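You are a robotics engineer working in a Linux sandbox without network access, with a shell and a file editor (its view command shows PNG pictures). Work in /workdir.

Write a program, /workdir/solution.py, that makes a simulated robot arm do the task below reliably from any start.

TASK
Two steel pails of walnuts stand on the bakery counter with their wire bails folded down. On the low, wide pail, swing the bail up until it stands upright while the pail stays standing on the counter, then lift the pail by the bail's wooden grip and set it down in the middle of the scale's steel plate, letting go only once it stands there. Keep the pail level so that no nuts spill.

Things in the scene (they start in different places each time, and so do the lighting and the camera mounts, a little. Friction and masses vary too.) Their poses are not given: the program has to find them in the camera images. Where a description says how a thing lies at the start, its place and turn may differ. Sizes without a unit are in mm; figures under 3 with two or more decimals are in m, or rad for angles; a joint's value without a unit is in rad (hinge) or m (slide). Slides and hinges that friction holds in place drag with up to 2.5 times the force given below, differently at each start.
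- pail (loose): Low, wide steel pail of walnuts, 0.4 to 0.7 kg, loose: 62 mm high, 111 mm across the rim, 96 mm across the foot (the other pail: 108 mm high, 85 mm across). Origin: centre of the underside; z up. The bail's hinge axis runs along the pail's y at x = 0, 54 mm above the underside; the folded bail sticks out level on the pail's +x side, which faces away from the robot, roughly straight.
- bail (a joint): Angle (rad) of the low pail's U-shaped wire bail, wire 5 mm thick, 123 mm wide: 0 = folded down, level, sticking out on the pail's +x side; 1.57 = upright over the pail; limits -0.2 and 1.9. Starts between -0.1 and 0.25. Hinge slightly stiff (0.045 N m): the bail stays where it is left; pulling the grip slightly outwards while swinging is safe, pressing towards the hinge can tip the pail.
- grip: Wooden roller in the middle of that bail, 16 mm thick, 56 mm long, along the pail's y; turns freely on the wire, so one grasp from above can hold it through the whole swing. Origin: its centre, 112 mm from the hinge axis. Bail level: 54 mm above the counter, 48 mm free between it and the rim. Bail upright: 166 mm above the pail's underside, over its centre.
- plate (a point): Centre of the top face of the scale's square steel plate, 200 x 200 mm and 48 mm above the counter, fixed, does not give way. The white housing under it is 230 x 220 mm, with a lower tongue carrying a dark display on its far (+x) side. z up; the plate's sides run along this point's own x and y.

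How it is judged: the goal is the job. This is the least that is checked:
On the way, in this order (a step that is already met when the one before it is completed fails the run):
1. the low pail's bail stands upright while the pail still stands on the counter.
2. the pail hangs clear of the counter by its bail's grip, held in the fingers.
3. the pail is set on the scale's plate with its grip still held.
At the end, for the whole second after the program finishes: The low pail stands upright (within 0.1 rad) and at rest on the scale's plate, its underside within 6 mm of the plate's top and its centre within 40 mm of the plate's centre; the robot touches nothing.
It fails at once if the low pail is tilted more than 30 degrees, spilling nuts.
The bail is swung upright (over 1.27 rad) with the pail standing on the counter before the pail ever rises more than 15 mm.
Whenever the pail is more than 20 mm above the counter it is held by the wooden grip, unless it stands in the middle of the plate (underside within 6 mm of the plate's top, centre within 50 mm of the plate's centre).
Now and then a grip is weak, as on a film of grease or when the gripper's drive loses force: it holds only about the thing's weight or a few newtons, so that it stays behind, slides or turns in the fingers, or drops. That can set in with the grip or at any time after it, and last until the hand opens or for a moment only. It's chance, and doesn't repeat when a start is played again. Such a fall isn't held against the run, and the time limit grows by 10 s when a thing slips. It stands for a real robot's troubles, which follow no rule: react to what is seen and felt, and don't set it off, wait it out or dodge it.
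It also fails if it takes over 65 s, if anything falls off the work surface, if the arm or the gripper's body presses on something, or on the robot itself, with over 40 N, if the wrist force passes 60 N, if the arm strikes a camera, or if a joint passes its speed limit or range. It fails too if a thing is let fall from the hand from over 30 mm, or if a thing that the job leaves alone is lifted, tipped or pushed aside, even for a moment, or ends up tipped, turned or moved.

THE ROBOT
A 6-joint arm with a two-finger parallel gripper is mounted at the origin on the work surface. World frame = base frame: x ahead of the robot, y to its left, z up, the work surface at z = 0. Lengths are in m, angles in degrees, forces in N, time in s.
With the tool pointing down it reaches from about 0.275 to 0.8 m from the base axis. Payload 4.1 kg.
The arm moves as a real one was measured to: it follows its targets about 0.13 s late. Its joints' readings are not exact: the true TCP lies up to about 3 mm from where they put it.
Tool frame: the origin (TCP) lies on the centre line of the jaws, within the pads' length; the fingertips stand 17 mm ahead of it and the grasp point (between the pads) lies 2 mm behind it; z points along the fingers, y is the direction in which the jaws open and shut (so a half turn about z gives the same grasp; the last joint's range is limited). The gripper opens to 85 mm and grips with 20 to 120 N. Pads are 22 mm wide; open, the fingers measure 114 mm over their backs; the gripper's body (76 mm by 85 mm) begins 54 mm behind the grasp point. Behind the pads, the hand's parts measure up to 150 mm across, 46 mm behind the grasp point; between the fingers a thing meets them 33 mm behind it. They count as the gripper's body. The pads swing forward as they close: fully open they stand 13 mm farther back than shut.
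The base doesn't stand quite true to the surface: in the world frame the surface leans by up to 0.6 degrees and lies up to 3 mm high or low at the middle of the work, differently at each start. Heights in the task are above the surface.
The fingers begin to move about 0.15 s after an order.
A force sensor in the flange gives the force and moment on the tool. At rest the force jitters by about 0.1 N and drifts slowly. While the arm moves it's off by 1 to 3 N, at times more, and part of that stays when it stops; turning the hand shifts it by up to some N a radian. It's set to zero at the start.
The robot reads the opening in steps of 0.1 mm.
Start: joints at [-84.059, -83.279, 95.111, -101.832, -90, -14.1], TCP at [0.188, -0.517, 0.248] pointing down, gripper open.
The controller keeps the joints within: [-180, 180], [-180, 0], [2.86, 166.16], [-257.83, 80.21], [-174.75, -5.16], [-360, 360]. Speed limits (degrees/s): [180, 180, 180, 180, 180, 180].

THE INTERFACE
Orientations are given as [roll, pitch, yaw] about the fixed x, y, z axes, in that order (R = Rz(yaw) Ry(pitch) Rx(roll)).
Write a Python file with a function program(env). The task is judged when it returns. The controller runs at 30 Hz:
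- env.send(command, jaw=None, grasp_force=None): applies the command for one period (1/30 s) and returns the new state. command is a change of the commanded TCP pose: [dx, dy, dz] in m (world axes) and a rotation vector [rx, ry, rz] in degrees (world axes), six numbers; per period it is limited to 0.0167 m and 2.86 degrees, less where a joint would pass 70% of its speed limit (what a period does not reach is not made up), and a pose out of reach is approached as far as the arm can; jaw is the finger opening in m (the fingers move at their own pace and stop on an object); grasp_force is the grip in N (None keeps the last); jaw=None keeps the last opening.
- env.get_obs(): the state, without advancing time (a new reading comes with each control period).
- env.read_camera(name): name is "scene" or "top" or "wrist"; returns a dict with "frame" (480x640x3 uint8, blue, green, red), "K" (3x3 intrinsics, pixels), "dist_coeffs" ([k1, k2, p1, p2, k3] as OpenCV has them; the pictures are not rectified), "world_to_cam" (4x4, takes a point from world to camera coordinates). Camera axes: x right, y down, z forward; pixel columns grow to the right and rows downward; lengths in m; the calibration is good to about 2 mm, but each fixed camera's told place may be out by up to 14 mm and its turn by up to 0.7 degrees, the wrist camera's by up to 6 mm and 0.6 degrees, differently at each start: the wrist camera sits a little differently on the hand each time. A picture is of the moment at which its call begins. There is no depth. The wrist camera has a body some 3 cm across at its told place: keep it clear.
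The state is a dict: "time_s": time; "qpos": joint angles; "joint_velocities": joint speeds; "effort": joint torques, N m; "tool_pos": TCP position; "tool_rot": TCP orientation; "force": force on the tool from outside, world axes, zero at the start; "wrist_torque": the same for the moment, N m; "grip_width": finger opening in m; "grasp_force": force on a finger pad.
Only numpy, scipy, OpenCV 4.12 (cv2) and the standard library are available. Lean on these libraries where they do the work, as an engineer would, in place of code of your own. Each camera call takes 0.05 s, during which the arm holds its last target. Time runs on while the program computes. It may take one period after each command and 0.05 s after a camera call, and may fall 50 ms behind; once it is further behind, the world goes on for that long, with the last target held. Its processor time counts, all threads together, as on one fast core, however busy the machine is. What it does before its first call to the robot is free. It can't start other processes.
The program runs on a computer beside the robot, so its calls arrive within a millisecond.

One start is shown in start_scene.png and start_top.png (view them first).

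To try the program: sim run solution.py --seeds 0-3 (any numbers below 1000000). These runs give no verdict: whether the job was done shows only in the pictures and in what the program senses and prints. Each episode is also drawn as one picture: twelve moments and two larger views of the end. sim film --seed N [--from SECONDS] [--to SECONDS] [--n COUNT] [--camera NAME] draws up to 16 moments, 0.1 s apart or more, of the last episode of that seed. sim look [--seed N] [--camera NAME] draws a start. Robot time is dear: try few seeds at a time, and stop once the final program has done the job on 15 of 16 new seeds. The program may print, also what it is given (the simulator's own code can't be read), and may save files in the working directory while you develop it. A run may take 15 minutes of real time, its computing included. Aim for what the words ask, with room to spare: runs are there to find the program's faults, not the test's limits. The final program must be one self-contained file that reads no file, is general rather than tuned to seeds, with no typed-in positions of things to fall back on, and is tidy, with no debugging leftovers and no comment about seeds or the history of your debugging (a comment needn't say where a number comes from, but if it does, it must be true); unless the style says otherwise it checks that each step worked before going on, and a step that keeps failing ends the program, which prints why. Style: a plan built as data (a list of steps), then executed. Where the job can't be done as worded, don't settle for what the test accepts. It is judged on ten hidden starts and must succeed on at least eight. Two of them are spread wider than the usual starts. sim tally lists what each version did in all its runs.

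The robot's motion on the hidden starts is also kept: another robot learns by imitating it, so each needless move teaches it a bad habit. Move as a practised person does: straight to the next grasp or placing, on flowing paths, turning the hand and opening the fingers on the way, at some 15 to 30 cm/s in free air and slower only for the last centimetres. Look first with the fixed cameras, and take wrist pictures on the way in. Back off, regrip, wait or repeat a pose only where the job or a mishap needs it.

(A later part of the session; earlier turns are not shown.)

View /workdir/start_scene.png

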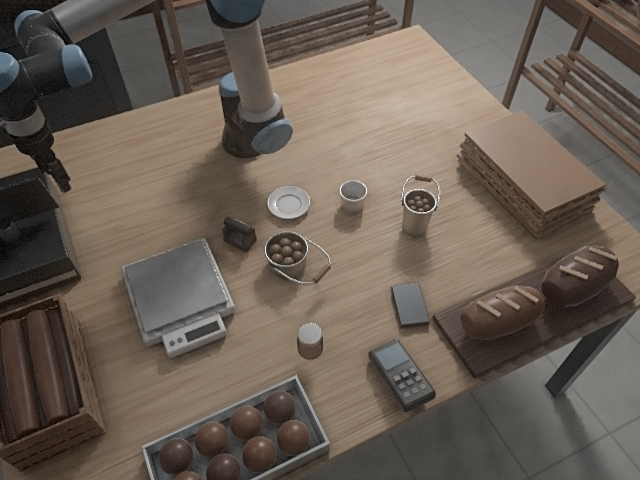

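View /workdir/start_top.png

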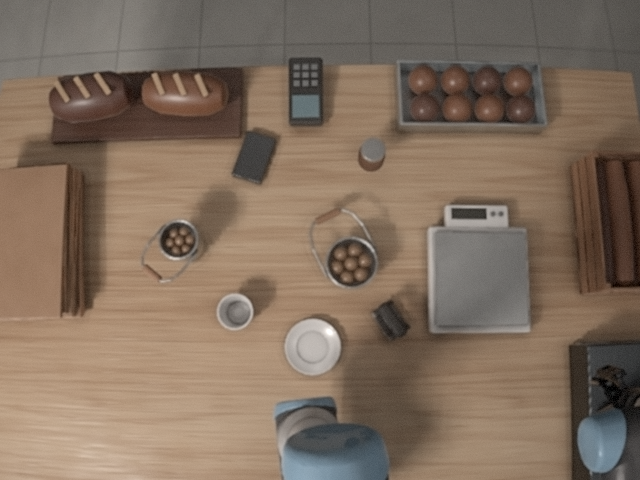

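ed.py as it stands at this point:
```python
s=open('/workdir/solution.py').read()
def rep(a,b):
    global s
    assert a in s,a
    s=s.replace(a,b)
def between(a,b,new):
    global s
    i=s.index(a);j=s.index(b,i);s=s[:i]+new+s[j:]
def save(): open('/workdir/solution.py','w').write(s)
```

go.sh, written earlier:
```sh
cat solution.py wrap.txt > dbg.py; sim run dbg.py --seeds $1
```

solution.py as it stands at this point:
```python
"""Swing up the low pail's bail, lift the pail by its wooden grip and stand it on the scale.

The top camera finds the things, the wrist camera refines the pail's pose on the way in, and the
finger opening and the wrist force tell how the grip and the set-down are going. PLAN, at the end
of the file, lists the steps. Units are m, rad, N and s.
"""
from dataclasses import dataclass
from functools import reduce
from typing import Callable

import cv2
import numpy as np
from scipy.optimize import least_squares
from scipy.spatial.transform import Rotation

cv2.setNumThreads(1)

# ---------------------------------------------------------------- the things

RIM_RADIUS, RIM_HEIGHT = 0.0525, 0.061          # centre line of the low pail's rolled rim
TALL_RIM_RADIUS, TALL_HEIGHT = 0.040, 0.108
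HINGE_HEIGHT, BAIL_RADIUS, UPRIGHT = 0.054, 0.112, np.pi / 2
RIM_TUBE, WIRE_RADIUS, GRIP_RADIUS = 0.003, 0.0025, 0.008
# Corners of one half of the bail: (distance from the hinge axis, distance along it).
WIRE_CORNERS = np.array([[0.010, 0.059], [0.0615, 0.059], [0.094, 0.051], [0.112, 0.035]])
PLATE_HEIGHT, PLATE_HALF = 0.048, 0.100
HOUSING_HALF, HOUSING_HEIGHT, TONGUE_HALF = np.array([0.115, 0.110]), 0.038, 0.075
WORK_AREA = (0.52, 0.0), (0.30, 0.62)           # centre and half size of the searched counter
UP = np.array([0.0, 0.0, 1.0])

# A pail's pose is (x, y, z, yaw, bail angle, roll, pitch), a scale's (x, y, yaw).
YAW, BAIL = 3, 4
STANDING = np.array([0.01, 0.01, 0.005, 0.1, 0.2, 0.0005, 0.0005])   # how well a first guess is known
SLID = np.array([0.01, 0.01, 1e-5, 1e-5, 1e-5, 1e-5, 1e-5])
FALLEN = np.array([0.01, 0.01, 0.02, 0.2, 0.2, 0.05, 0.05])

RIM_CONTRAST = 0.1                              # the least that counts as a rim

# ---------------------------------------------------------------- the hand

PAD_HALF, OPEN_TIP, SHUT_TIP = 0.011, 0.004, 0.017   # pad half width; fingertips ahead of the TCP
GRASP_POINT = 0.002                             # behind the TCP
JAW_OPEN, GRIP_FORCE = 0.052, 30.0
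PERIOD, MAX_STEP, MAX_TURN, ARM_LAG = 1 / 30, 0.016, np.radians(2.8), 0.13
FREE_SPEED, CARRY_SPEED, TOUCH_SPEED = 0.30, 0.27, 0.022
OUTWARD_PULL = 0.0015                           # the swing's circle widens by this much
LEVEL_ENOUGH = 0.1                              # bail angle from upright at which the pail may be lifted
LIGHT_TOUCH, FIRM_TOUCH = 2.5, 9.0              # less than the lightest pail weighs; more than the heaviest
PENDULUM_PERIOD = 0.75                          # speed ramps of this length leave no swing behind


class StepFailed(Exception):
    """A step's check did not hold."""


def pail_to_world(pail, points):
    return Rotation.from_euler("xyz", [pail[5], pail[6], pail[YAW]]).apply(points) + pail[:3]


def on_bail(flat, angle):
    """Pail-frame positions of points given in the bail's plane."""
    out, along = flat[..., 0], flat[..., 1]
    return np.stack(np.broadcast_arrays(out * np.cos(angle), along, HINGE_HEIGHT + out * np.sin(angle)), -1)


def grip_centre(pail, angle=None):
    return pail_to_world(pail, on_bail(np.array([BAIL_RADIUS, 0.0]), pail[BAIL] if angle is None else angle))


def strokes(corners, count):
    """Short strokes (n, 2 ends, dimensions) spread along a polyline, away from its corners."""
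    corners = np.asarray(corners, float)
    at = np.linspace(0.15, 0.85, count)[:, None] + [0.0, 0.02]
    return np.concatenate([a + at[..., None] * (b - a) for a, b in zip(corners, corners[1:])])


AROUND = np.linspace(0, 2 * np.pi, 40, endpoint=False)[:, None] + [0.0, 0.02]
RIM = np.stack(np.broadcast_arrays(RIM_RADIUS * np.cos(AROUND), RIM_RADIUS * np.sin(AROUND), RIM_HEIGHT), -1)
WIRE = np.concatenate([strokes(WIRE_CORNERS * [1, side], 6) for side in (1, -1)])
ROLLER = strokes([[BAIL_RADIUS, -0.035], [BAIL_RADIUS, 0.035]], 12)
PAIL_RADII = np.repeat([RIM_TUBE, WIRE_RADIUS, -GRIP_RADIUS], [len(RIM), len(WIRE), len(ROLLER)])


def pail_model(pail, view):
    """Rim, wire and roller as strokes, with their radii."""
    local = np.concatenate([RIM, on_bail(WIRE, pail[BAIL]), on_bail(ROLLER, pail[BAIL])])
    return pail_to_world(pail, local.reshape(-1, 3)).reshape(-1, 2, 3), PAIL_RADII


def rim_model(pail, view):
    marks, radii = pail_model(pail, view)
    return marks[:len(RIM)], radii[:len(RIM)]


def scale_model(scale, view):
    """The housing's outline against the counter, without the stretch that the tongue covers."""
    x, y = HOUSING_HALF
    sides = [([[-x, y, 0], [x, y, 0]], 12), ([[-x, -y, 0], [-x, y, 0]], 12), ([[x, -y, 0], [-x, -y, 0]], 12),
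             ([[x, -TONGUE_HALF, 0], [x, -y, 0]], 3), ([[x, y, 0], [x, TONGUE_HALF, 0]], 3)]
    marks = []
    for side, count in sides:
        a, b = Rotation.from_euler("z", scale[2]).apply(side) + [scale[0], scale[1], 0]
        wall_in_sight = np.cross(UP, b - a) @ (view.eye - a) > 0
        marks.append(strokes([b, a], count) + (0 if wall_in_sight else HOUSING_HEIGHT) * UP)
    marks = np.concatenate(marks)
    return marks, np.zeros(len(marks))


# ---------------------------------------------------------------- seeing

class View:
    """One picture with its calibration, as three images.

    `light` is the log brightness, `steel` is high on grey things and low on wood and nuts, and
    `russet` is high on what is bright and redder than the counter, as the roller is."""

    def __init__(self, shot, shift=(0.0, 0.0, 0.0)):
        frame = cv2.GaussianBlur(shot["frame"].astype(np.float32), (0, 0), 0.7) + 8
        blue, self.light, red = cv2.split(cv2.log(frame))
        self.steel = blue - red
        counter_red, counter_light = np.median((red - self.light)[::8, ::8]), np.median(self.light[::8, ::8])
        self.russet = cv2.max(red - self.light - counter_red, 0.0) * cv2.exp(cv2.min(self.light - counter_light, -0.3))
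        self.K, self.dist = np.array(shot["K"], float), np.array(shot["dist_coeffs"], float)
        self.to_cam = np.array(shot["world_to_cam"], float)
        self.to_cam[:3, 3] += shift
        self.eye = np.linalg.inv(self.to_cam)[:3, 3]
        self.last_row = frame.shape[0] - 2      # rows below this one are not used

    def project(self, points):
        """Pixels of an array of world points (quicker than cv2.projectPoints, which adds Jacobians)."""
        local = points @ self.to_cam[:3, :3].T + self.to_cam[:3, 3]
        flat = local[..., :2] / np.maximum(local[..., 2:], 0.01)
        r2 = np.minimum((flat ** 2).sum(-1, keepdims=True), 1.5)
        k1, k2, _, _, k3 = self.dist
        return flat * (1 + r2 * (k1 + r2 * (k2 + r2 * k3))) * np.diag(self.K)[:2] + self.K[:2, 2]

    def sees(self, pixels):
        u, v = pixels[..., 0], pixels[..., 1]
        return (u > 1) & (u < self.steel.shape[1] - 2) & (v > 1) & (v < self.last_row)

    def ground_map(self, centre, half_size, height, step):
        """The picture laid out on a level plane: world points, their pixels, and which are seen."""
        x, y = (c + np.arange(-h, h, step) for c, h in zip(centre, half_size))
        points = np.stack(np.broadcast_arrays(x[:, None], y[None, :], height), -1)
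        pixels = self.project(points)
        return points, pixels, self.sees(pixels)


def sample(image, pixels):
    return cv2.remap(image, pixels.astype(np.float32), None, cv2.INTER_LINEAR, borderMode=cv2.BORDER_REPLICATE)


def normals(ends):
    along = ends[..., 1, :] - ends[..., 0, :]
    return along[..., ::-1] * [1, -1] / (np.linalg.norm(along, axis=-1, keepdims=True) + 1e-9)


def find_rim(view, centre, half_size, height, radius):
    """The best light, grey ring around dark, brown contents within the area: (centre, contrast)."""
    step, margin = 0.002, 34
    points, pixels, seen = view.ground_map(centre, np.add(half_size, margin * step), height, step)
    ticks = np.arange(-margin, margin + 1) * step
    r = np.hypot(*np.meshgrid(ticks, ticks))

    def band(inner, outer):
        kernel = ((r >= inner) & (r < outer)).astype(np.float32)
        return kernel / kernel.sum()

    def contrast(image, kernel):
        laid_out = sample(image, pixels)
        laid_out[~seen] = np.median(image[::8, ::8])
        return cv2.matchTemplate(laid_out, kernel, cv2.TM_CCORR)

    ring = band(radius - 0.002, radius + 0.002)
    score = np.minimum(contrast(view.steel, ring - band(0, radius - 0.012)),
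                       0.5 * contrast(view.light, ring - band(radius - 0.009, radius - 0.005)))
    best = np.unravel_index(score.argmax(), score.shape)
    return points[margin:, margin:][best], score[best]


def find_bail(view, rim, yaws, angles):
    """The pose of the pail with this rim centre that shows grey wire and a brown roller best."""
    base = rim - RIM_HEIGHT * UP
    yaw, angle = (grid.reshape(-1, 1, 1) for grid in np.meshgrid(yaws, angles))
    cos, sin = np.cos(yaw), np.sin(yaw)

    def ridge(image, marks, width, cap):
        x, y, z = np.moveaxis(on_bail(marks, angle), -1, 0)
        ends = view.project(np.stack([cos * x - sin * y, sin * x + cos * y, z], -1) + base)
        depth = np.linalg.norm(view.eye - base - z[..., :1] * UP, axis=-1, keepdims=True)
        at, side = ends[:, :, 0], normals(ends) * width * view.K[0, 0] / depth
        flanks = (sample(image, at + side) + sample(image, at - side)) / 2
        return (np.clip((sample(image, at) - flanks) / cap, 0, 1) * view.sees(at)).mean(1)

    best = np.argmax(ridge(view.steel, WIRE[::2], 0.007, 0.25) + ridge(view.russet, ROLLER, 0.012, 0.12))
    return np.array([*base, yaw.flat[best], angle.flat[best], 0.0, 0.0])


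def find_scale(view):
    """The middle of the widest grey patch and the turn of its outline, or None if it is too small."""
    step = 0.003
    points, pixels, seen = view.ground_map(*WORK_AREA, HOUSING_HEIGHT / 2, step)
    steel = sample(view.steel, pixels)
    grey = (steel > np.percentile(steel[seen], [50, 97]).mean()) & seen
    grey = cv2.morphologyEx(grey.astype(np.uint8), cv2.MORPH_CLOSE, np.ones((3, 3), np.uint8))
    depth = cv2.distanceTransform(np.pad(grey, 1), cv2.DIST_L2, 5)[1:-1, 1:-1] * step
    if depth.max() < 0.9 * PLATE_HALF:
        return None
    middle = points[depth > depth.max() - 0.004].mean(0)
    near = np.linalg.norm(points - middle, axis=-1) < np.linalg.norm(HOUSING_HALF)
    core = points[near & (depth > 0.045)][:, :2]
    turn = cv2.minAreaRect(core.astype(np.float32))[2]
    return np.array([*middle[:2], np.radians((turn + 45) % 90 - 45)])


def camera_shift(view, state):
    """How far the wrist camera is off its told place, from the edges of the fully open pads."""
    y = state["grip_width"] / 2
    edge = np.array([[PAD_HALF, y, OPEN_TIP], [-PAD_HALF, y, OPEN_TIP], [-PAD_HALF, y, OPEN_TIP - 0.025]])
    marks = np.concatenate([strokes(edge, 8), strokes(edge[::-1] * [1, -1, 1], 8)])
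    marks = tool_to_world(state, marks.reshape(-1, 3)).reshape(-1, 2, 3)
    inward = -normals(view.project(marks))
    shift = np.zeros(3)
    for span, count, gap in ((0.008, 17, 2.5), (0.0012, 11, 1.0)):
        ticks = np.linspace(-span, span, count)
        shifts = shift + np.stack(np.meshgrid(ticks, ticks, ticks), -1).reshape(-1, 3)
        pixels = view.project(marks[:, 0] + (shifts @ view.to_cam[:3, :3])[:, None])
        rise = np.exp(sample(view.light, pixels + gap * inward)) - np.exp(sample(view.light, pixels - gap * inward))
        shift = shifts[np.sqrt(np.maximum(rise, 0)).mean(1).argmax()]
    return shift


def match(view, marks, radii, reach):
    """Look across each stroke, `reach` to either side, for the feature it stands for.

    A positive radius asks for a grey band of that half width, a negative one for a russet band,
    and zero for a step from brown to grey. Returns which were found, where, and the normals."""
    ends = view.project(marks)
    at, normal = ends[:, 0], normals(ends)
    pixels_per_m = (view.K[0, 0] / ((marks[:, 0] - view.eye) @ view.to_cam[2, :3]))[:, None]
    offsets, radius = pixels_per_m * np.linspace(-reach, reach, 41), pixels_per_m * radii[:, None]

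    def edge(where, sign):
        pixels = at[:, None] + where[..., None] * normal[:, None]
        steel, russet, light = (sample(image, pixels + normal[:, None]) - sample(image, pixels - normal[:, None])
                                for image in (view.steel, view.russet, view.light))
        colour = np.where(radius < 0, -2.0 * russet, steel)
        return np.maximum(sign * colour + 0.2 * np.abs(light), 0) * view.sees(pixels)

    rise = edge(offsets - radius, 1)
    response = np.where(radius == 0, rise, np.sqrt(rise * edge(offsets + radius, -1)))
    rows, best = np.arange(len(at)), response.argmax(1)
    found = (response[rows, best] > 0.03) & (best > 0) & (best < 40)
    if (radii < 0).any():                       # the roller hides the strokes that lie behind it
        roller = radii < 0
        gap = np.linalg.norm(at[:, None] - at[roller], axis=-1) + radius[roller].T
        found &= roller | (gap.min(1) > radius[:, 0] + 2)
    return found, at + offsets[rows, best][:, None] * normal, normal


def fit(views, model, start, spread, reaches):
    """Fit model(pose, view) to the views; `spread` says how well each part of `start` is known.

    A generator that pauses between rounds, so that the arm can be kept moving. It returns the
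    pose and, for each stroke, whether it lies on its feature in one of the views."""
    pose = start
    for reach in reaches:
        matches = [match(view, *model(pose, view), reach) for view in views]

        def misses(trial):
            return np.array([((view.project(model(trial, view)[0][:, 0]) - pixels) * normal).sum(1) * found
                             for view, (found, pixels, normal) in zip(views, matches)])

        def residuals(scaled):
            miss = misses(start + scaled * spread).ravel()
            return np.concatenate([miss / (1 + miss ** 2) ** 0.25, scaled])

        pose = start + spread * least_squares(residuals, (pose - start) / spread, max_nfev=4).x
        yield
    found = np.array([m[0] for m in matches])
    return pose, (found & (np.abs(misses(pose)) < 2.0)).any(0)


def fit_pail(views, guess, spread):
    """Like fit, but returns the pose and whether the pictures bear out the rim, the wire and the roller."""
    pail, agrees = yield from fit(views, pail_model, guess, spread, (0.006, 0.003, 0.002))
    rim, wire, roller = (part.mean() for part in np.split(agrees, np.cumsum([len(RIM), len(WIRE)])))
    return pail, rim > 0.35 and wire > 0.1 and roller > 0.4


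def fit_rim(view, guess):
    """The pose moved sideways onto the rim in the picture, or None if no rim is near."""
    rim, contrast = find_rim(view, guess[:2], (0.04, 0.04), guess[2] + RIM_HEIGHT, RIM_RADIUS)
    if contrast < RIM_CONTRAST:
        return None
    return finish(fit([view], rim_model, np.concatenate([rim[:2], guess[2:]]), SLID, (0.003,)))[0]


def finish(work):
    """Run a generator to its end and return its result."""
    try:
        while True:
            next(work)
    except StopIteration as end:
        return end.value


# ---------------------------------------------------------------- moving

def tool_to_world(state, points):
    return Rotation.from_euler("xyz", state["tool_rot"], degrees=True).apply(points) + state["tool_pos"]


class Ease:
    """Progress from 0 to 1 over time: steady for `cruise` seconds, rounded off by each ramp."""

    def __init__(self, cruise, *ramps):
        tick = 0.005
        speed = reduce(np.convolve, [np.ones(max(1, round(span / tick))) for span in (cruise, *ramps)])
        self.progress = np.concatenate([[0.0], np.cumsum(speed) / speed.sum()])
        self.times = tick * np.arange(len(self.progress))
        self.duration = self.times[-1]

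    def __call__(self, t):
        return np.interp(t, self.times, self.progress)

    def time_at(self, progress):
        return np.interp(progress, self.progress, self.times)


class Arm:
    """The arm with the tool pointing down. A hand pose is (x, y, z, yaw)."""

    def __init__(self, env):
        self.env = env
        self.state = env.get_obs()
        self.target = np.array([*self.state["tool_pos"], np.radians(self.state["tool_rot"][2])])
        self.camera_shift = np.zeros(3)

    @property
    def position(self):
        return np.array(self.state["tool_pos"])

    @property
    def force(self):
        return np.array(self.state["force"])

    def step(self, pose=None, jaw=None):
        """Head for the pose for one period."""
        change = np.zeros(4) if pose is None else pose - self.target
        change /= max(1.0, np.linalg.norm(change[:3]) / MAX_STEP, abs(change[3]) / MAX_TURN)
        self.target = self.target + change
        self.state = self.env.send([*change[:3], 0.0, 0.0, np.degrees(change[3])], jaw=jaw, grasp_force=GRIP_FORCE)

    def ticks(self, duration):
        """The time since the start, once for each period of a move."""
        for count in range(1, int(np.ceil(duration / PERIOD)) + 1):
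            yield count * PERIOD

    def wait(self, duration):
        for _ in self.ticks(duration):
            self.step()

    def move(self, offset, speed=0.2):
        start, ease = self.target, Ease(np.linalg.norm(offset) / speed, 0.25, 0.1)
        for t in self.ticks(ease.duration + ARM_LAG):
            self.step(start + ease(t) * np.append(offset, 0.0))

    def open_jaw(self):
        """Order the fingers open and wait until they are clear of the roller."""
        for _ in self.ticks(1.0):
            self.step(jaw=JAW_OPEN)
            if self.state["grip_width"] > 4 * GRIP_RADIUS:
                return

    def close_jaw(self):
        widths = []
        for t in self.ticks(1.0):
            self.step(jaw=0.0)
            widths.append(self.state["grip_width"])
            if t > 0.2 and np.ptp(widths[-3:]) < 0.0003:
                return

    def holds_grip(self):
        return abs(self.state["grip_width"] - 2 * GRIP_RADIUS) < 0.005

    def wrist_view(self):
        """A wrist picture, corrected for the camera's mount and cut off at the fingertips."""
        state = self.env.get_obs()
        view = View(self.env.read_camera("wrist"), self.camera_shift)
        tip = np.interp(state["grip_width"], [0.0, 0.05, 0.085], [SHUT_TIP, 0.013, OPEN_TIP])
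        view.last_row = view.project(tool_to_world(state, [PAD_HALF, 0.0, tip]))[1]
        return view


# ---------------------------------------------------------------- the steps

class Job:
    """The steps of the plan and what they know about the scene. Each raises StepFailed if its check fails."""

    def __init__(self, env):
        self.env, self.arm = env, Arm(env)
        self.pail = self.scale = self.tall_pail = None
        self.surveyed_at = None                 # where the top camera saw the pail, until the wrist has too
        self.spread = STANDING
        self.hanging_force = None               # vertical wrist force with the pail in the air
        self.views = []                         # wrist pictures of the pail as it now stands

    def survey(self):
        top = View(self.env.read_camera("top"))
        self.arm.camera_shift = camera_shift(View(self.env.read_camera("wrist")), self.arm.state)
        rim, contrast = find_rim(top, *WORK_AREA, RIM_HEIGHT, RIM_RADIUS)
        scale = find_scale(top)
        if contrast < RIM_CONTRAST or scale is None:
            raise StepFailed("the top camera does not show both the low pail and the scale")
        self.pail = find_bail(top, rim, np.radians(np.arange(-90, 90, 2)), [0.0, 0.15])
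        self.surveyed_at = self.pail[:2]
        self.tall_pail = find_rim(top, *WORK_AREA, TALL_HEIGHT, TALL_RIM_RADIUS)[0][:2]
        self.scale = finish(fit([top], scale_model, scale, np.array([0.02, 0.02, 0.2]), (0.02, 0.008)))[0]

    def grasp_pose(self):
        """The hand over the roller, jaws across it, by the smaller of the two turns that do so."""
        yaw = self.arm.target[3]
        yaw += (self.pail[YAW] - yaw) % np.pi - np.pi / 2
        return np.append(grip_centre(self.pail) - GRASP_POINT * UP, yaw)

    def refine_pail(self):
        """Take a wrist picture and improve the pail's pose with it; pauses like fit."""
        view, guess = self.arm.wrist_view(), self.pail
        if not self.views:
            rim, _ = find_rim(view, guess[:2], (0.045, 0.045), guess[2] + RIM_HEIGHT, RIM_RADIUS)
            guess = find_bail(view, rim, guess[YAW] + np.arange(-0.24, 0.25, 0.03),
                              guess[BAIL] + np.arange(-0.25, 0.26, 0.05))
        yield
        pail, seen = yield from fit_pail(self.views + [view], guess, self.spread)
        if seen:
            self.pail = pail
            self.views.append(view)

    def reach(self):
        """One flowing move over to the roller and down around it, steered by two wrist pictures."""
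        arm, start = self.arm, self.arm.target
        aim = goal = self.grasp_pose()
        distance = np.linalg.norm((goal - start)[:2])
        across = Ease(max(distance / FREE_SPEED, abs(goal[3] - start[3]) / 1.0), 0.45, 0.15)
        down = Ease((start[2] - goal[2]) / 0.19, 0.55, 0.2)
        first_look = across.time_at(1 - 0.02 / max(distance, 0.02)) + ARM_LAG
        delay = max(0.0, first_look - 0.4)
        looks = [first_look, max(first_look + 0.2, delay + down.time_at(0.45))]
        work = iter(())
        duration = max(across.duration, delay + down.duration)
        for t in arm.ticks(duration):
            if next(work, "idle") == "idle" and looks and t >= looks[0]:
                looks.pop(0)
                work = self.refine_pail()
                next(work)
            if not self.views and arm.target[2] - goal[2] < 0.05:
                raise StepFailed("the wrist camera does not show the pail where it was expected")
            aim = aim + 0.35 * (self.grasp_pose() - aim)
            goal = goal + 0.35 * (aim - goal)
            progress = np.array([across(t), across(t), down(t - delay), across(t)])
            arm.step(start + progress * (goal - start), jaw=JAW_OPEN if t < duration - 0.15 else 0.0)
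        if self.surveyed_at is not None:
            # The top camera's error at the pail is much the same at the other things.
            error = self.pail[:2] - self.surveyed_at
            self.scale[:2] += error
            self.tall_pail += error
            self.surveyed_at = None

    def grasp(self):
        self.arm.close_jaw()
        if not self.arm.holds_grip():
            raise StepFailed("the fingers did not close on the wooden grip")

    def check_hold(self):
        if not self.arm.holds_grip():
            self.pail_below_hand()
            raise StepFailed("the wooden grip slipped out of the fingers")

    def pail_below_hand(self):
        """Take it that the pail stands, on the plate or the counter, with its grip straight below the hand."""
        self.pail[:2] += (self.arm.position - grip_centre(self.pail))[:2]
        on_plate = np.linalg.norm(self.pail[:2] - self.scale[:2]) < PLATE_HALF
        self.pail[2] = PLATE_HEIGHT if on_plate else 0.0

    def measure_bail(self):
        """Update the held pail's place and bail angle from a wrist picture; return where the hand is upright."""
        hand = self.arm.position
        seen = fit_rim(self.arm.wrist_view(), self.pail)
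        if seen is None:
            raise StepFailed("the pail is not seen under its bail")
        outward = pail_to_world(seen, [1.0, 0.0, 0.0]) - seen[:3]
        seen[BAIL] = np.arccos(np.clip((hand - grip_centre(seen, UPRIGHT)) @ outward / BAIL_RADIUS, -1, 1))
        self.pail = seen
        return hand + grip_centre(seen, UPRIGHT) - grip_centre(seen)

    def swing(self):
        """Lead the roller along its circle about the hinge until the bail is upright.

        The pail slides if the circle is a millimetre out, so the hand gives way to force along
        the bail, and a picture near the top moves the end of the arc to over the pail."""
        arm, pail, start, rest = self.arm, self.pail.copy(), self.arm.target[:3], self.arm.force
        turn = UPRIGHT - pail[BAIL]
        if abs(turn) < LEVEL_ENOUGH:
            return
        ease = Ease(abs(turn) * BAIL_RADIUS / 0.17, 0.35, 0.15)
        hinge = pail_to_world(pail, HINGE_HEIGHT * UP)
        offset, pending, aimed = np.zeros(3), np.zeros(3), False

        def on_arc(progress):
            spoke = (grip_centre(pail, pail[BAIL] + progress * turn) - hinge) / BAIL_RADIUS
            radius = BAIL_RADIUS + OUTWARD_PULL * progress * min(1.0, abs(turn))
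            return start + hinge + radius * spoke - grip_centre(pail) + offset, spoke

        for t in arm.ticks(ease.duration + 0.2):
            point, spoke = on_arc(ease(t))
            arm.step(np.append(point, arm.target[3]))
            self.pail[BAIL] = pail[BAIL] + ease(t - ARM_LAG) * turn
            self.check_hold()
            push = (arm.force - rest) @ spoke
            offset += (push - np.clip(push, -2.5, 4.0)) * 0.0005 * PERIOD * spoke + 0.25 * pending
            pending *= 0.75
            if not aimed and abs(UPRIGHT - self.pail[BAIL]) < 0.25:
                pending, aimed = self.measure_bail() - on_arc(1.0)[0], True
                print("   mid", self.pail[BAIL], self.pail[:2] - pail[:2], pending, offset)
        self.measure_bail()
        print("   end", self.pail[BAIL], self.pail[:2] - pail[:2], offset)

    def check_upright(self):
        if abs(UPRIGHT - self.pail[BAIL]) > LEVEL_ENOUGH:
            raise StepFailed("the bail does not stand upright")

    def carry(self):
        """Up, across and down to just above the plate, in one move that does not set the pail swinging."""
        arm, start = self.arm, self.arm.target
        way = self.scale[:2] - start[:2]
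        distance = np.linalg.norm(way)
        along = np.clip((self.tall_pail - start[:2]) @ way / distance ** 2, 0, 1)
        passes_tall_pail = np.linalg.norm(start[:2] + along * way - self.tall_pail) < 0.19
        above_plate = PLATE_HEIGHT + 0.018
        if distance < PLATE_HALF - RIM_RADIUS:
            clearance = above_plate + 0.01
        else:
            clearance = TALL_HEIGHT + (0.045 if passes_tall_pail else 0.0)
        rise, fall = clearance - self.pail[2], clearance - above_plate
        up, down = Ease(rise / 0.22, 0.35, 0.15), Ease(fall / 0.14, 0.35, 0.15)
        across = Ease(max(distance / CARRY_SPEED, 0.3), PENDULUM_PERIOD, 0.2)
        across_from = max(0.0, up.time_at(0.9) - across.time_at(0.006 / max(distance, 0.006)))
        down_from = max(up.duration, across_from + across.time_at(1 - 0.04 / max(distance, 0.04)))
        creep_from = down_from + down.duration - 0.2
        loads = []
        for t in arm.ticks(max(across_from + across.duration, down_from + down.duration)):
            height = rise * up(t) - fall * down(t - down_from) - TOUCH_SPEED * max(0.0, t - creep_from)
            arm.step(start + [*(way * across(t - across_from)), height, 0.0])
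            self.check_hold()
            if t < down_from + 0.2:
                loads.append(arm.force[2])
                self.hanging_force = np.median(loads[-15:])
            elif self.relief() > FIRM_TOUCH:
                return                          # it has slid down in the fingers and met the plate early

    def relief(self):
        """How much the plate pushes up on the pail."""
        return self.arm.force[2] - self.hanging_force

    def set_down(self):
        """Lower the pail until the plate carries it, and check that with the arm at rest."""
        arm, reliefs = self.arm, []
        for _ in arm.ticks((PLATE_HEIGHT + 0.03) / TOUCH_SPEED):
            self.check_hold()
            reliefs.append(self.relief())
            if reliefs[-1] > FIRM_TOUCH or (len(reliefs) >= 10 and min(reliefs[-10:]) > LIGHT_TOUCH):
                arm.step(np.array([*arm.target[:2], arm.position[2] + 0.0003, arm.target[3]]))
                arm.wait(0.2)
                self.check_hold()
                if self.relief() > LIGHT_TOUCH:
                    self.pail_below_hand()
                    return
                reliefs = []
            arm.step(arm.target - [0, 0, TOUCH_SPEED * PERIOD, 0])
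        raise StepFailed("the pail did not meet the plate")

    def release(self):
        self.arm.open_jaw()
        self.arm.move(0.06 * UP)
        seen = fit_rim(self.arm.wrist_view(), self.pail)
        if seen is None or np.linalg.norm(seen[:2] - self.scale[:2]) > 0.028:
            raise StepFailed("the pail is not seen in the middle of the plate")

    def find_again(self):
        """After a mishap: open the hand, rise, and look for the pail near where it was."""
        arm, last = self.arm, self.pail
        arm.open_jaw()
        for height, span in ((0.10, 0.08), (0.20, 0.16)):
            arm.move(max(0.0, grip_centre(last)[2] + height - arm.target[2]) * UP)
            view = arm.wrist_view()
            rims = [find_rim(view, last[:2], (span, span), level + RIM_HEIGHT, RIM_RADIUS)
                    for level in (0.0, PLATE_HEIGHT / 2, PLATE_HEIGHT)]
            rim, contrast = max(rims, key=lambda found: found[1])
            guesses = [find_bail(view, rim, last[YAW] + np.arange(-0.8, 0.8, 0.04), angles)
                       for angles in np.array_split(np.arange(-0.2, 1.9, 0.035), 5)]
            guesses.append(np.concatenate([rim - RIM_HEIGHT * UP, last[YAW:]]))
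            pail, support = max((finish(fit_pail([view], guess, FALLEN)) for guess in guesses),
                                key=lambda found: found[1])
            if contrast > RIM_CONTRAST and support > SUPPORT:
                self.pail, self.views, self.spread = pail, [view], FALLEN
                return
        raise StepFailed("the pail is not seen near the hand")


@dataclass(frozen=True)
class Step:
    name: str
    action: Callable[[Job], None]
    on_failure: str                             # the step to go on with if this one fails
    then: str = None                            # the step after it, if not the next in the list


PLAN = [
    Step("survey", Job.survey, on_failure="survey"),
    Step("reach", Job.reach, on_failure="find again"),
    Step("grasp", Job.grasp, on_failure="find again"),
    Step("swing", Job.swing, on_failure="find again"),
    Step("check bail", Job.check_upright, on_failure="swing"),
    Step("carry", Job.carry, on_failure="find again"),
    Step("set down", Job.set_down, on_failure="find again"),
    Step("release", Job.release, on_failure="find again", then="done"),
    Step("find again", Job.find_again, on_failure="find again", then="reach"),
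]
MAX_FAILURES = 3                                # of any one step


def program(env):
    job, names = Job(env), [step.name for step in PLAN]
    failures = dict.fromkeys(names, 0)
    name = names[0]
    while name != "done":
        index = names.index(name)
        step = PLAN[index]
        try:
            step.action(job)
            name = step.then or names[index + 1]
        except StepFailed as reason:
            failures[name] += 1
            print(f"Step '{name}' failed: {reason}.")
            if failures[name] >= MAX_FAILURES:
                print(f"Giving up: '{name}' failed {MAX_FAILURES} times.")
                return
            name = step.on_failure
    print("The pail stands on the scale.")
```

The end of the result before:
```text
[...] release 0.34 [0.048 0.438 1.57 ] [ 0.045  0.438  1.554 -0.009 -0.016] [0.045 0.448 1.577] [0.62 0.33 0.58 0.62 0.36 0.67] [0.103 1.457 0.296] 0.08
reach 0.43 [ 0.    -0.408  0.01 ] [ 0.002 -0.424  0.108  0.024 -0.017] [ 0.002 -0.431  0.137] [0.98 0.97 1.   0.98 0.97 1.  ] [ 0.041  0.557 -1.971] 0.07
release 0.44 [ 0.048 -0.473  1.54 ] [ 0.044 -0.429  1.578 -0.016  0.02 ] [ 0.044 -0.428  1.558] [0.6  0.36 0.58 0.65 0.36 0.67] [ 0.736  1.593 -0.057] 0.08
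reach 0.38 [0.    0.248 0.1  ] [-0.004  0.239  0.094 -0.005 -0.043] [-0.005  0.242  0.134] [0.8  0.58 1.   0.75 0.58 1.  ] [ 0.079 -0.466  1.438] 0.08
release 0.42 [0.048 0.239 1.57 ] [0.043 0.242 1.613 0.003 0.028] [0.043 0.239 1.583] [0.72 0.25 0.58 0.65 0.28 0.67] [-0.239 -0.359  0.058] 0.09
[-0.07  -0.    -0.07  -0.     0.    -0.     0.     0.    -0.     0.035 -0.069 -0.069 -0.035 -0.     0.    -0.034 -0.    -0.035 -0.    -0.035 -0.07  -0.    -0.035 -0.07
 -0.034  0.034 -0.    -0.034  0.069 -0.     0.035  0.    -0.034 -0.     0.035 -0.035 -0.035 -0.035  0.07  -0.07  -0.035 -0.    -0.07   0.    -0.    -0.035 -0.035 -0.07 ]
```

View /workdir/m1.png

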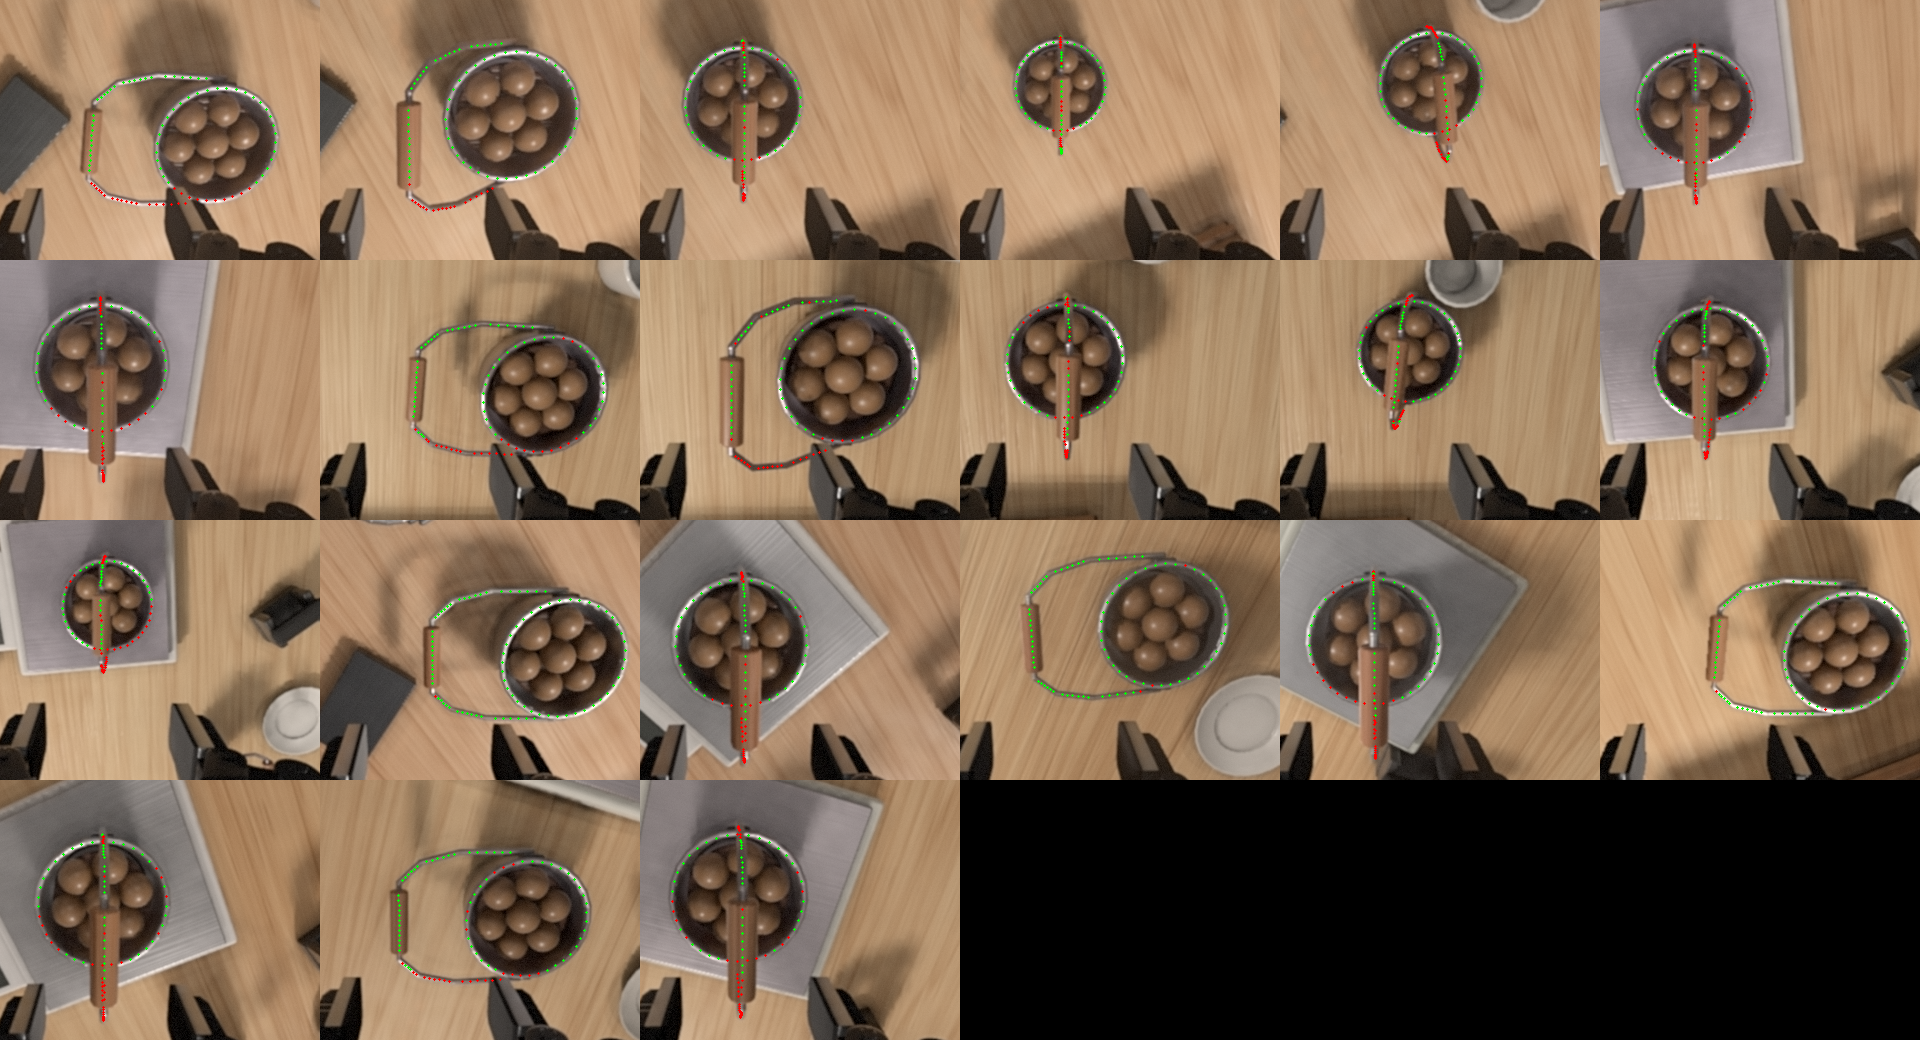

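```bash
cd /workdir; python3 - <<'E'
from ed import *
import re
rep("(np.clip((sample(image, at) - flanks) / cap, 0, 1) * view.sees(at))","(np.tanh(np.maximum(sample(image, at) - flanks, 0) / cap) * view.sees(at))")
s2=[l for l in __import__('ed').s.split('\n') if 'print("   ' not in l]
import ed; ed.s='\n'.join(s2)
between("            guesses = [find_bail","        raise StepFailed(\"the pail is not seen near",'''            guess = find_bail(view, rim, last[YAW] + np.arange(-1.0, 1.0, 0.04), np.arange(-0.2, 1.9, 0.03))
            pail, seen = finish(fit_pail([view], guess, LEANING))
            self.spread = LEANING if np.hypot(*pail[BAIL + 1:]) > 0.09 else STANDING
            if self.spread is STANDING:
                pail, seen = finish(fit_pail([view], guess, STANDING))
            if contrast > RIM_CONTRAST and seen:
                self.views = []
                self.accept(pail, view)
                return
''')
rep("FALLEN = np","LEANING = np")
rep('''            self.pail = pail
            self.views.append(view)
''','''            self.accept(pail, view)

    def accept(self, pail, view):
        """Adopt a pose seen from the wrist. The first also shows the top camera's error, which is taken out."""
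        if self.surveyed_at is not None:
            self.scale[:2] += pail[:2] - self.surveyed_at
            self.tall_pail += pail[:2] - self.surveyed_at
            self.surveyed_at = None
        self.pail = pail
        self.views.append(view)
''')
between("            arm.step(start + progress * (goal - start)","    def grasp(self)",'''            arm.step(start + progress * (goal - start), jaw=opening if t < duration - 0.15 else 0.0)
            if arm.force[2] - rest[2] > BUMP:
                arm.step(np.append(arm.position + 0.01 * UP, arm.target[3]), jaw=opening)
                raise StepFailed("the fingers met something on the way down")

''')
rep('''        arm, start = self.arm, self.arm.target
        aim = goal''','''        arm, start, rest = self.arm, self.arm.target, self.arm.force
        opening = JAW_OPEN if self.pail[BAIL] < 0.8 else JAW_WIDE
        aim = goal''')
rep("JAW_OPEN, GRIP_FORCE = 0.052, 30.0","JAW_OPEN, JAW_WIDE = 0.052, 0.070               # beside the rim; where the rim is not in the way\nGRIP_FORCE, BUMP = 30.0, 12.0")
rep("arm.position[2] + 0.0003","arm.position[2]")
rep("clearance = TALL_HEIGHT + (0.045 if passes_tall_pail else 0.0)","clearance = OVER_TALL_PAIL if passes_tall_pail else OVER_CLUTTER")
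rep("OUTWARD_PULL = ","OVER_CLUTTER, OVER_TALL_PAIL = 0.100, 0.155     # carrying heights of the pail's underside\nOUTWARD_PULL = ")
rep("MAX_FAILURES = 3 ","MAX_FAILURES = 4 ")
save()
s=open('wrap.txt').read()
s=s.replace("job.scale if st.name in('reach',) else ''","job.pail if st.name in('reach','swing','find again') else '','minGF %.1f'%min([x[2]['grasp_force'] for x in e.log if x[0]==st.name] or [0]) if st.name in('swing','carry','set down') else ''")
s=s.replace("if len(g)==40: return r","if len(g)==40 or not FAULTS: return r")
s=s.replace("            finally:\n                o=","            finally:\n              if st.name not in('survey','check bail','grasp'):\n                o=")
open('wrap.txt','w').write(s)
E
sh go.sh 5 "('swing',14),('carry',6),('carry',30),('set down',1)"; sh go.sh 6 "('carry',45),('carry',60)"
```

```text
seed 5: ran (31.73 s, 0.05 s of it while the program computed)
  peaks (forces smoothed over 0.04 s; joint_speed as a share of its limit): {'wrist_N': 10.24, 'joint_speed': 0.3}
  printed:
         fit 1 [ 0.5709 -0.228  -0.0148] [1. 0.]
         fit 1 [ 0.4073  0.3224  0.0002 -0.0215  0.0751 -0.     -0.    ] [0.7  0.67]
         fit 2 [ 0.4071  0.3226 -0.0001 -0.0133  0.0481 -0.     -0.0001] [0.72 0.69]
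    reach     t=5.05 [0.5188 0.321  0.0581] F [1.1 0.8 0.1] w 0.0506 0.0 [ 0.4071  0.3226 -0.0001 -0.0133  0.0481 -0.     -0.0001]  
    INJECT
    swing     t=6.05 [0.5046 0.3213 0.1066] F [ 3.6 -1.3 -0.8] w 0.021 0.3 [ 0.4058  0.3226  0.     -0.0133  0.49   -0.     -0.0001] minGF 0.0 
    Step 'swing' failed: the wooden grip slipped out of the fingers.
         fit 1 [ 0.4103  0.3213  0.0018 -0.0175  0.5434 -0.0143 -0.0419] [0.8  0.58]
         fit 1 [ 0.4069  0.3229 -0.0014 -0.0137  0.5673 -0.     -0.    ] [0.82 0.6 ]
    find again t=7.38 [0.4942 0.3214 0.2064] F [ 1.4 -0.6 -0.5] w 0.0519 0.0 [ 0.4069  0.3229 -0.0014 -0.0137  0.5673 -0.     -0.    ]  
         fit 2 [ 0.4069  0.323  -0.0016 -0.014   0.5666 -0.0001 -0.0001] [0.82 0.6 ]
         fit 3 [ 0.4068  0.3229 -0.0017 -0.0144  0.5649 -0.0001 -0.0001] [0.8  0.62]
    reach     t=8.80 [0.5013 0.3215 0.1109] F [ 1.3 -0.   0.4] w 0.0462 0.0 [ 0.4068  0.3229 -0.0017 -0.0144  0.5649 -0.0001 -0.0001]  
    swing     t=10.52 [0.4164 0.3228 0.1604] F [ 0.2  0.5 -0.9] w 0.0149 29.6 [ 0.4109  0.3229 -0.0017 -0.0144  1.5214 -0.0001 -0.0001] minGF 0.0 
    INJECT
    carry     t=11.00 [0.417  0.3228 0.1814] F [ 1.4 -0.1 -0.8] w 0.0259 0.0  minGF 0.0 
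    Step 'carry' failed: the wooden grip slipped out of the fingers.
         fit 1 [ 0.421   0.3203  0.0022 -0.0256  1.5809 -0.026   0.0003] [0.78 0.52]
         fit 1 [ 0.421   0.3217  0.0016 -0.0244  1.5811 -0.     -0.    ] [0.78 0.46]
    find again t=12.20 [0.4171 0.3229 0.2655] F [ 1.6 -0.2 -0.1] w 0.0519 0.0 [ 0.421   0.3217  0.0016 -0.0244  1.5811 -0.     -0.    ]  
         fit 2 [ 0.4211  0.3219  0.0017 -0.0241  1.5807 -0.      0.    ] [0.8  0.48]
         fit 3 [ 0.421   0.3218  0.002  -0.023   1.5798 -0.      0.    ] [0.8  0.54]
    reach     t=13.65 [0.4199 0.3218 0.1666] F [ 1.4 -0.4  0.3] w 0.0642 0.0 [ 0.421   0.3218  0.002  -0.023   1.5798 -0.      0.    ]  
    swing     t=14.05 [0.42   0.3218 0.166 ] F [ 2.  -0.7  1.5] w 0.0149 29.2 [ 0.421   0.3218  0.002  -0.023   1.5798 -0.      0.    ] minGF 0.0 
    INJECT
    carry     t=15.28 [0.4276 0.2938 0.3178] F [ 0.1 -0.  -0.2] w 0.0258 0.0  minGF 0.0 
    Step 'carry' failed: the wooden grip slipped out of the fingers.
         fit 1 [ 0.404   0.2883  0.0007 -0.1184  1.4284 -0.0229 -0.0415] [0.85 0.54]
         fit 1 [ 0.4016  0.29   -0.0007 -0.1192  1.4691 -0.     -0.    ] [0.82 0.58]
    find again t=16.18 [0.4321 0.2764 0.319 ] F [0.9 0.3 0.2] w 0.0519 0.0 [ 0.4016  0.29   -0.0007 -0.1192  1.4691 -0.     -0.    ]  
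         fit 2 [ 0.4016  0.2902 -0.0007 -0.1204  1.469  -0.     -0.    ] [0.88 0.65]
         fit 3 [ 0.4017  0.29   -0.0001 -0.1194  1.4685 -0.     -0.    ] [0.95 0.6 ]
    reach     t=17.90 [0.413  0.2886 0.1643] F [ 1.9 -1.  -0.6] w 0.0687 0.0 [ 0.4017  0.29   -0.0001 -0.1194  1.4685 -0.     -0.    ]  
    swing     t=19.15 [0.4018 0.29   0.1639] F [ 1.7  0.  -0. ] w 0.0149 29.2 [ 0.4018  0.2901 -0.0001 -0.1194  1.5705 -0.     -0.    ] minGF 0.0 
    carry     t=23.37 [ 0.566  -0.2254  0.2281] F [ 1.  -1.  -5.4] w 0.0149 29.3  minGF 0.0 
    INJECT
    set down  t=23.63 [ 0.5662 -0.2256  0.2217] F [ 0.3 -0.6  0.3] w 0.0258 0.0  minGF 0.0 
    Step 'set down' failed: the wooden grip slipped out of the fingers.
         fit 1 [ 0.5598 -0.2222  0.0437 -0.1587  1.5838 -0.011   0.0241] [0.72 0.46]
         fit 1 [ 0.561  -0.2217  0.0438 -0.1573  1.5566 -0.      0.    ] [0.75 0.42]
    find again t=25.00 [ 0.5663 -0.2256  0.3137] F [ 1.1 -0.3 -0.5] w 0.0519 0.0 [ 0.561  -0.2217  0.0438 -0.1573  1.5566 -0.      0.    ]  
         fit 2 [ 0.561  -0.2216  0.0431 -0.1534  1.5571 -0.      0.    ] [0.8  0.42]
         fit 3 [ 0.5611 -0.2216  0.0427 -0.1542  1.5576 -0.      0.    ] [0.82 0.44]
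    reach     t=26.45 [ 0.5625 -0.2218  0.2078] F [ 2.2 -0.4 -1.3] w 0.0687 0.0 [ 0.5611 -0.2216  0.0427 -0.1542  1.5576 -0.      0.    ]  
    swing     t=26.88 [ 0.5626 -0.2218  0.2068] F [1.1 0.1 1.5] w 0.0149 29.2 [ 0.5611 -0.2216  0.0427 -0.1542  1.5576 -0.      0.    ] minGF 0.0 
    carry     t=28.15 [ 0.566  -0.2254  0.2263] F [ 1.2 -0.4 -6.1] w 0.0149 29.3  minGF 0.0 
    set down  t=29.28 [ 0.5664 -0.2255  0.2067] F [2.2 1.  2.2] w 0.0149 30.0  minGF 0.0 
    release   t=30.38 [ 0.5663 -0.2256  0.2663] F [ 1.8  0.6 -0.6] w 0.0519 0.0   
    The pail stands on the scale.
    tag 14149576
seed 5 drawn, picture: /workdir/pics/film_15_5.png
1 run
seed 6: ran (26.42 s)
  peaks (forces smoothed over 0.04 s; joint_speed as a share of its limit): {'wrist_N': 12.09, 'joint_speed': 0.3}
  printed:
         fit 1 [ 0.5326 -0.2762 -0.2375] [1. 1.]
         fit 1 [ 0.5647  0.2561  0.0017 -0.4087  0.2256 -0.      0.    ] [0.8  0.67]
         fit 2 [ 0.5648  0.256   0.0013 -0.4097  0.2293 -0.      0.    ] [0.8  0.67]
    reach     t=4.80 [0.6647 0.2126 0.0796] F [ 1.4 -2.   0.5] w 0.0506 0.0 [ 0.5648  0.256   0.0013 -0.4097  0.2293 -0.      0.    ]  
    swing     t=6.78 [0.5692 0.254  0.1644] F [ 0.8 -1.8 -0.3] w 0.0149 29.5 [ 0.5686  0.2538  0.0013 -0.4097  1.5671 -0.      0.    ] minGF 29.2 
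    INJECT
    carry     t=8.57 [0.5613 0.1158 0.3181] F [1.2 0.5 0.7] w 0.0258 0.0  minGF 0.0 
    Step 'carry' failed: the wooden grip slipped out of the fingers.
         fit 1 [ 0.5621  0.0843  0.001  -0.4525  1.5308  0.0191 -0.0033] [0.88 0.42]
         fit 1 [ 0.5615  0.0834  0.0013 -0.4537  1.5346  0.     -0.    ] [0.9  0.46]
         fit 1 [ 0.5631  0.0868 -0.0004 -0.447   1.5371  0.0627  0.004 ] [0.88 0.5 ]
         fit 1 [ 0.5618  0.0835  0.0003 -0.4411  1.5305  0.      0.    ] [0.88 0.46]
    find again t=10.25 [0.5591 0.0847 0.3657] F [ 1.5 -2.1 -0.1] w 0.0519 0.0 [ 0.5609  0.1159  0.     -0.4097  1.5671 -0.      0.    ]  
    Step 'find again' failed: the pail is not seen near the hand.
         fit 1 [ 0.5631  0.0861 -0.0001 -0.4448  1.5351  0.0494  0.0006] [0.88 0.54]
         fit 1 [ 0.5619  0.0834  0.0006 -0.4447  1.534   0.      0.    ] [0.88 0.5 ]
         fit 1 [ 0.5628  0.0858 -0.0005 -0.4384  1.5341  0.0431  0.0019] [0.88 0.48]
         fit 1 [ 0.5619  0.0835  0.0003 -0.4382  1.5299  0.      0.    ] [0.88 0.52]
    find again t=11.38 [0.559  0.0847 0.366 ] F [ 1.2 -2.   0.3] w 0.0519 0.0 [ 0.5619  0.0835  0.0003 -0.4382  1.5299  0.      0.    ]  
         fit 2 [ 0.5619  0.0834  0.0007 -0.4423  1.5336  0.      0.    ] [0.88 0.56]
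         fit 3 [ 0.5617  0.0834  0.0011 -0.4401  1.5323  0.0001  0.    ] [0.88 0.58]
    reach     t=13.33 [0.5655 0.0815 0.166 ] F [ 1.9 -2.8 -0.3] w 0.0687 0.0 [ 0.5617  0.0834  0.0011 -0.4401  1.5323  0.0001  0.    ]  
    swing     t=13.80 [0.5656 0.0815 0.1651] F [ 1.5 -2.5  1.2] w 0.0148 32.2 [ 0.5617  0.0834  0.0011 -0.4401  1.5323  0.0001  0.    ] minGF 29.2 
    INJECT
    carry     t=16.03 [ 0.5441 -0.1888  0.3188] F [ 0.8 -1.6  1.8] w 0.0258 0.0  minGF 0.0 
    Step 'carry' failed: the wooden grip slipped out of the fingers.
         fit 1 [ 0.5585 -0.2228  0.0472 -0.6765  1.4051 -0.0455  0.0353] [0.78 0.23]
         fit 1 [ 0.5616 -0.2216  0.0457 -0.6753  1.3866 -0.      0.    ] [0.82 0.25]
         fit 1 [ 0.5621 -0.2209  0.0442 -0.3178  1.3554  0.0176  0.0031] [0.62 0.6 ]
         fit 1 [ 0.5618 -0.2221  0.0442 -0.3245  1.3466  0.      0.    ] [0.62 0.6 ]
    find again t=17.95 [ 0.5417 -0.2148  0.4136] F [ 1.4 -1.4 -0.3] w 0.0519 0.0 [ 0.5618 -0.2221  0.0442 -0.3245  1.3466  0.      0.    ]  
         fit 2 [ 0.5615 -0.2222  0.0448 -0.3274  1.3515  0.0001  0.    ] [0.85 0.69]
         fit 3 [ 0.5611 -0.2225  0.0463 -0.3395  1.3624  0.0002  0.    ] [0.92 0.79]
    reach     t=20.10 [ 0.5829 -0.2302  0.2085] F [ 1.6 -1.3  0.2] w 0.0642 0.0 [ 0.5611 -0.2225  0.0463 -0.3395  1.3624  0.0002  0.    ]  
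    swing     t=21.38 [ 0.5595 -0.2219  0.2103] F [ 3.  -1.6 -1. ] w 0.0151 29.5 [ 0.5578 -0.2226  0.0463 -0.3395  1.5583  0.0002  0.    ] minGF 29.2 
    carry     t=22.93 [ 0.5372 -0.2695  0.2279] F [ 0.8 -1.6 -5.1] w 0.0151 29.4  minGF 0.0 
    set down  t=23.97 [ 0.5375 -0.27    0.2103] F [ 2.3 -1.2  1.9] w 0.0151 29.9  minGF 29.4 
    release   t=25.07 [ 0.5373 -0.2701  0.2698] F [ 1.2 -1.1  0.5] w 0.0519 0.0   
    The pail stands on the scale.
    tag 14176245
seed 6 drawn, picture: /workdir/pics/film_16_6.png
1 run
```

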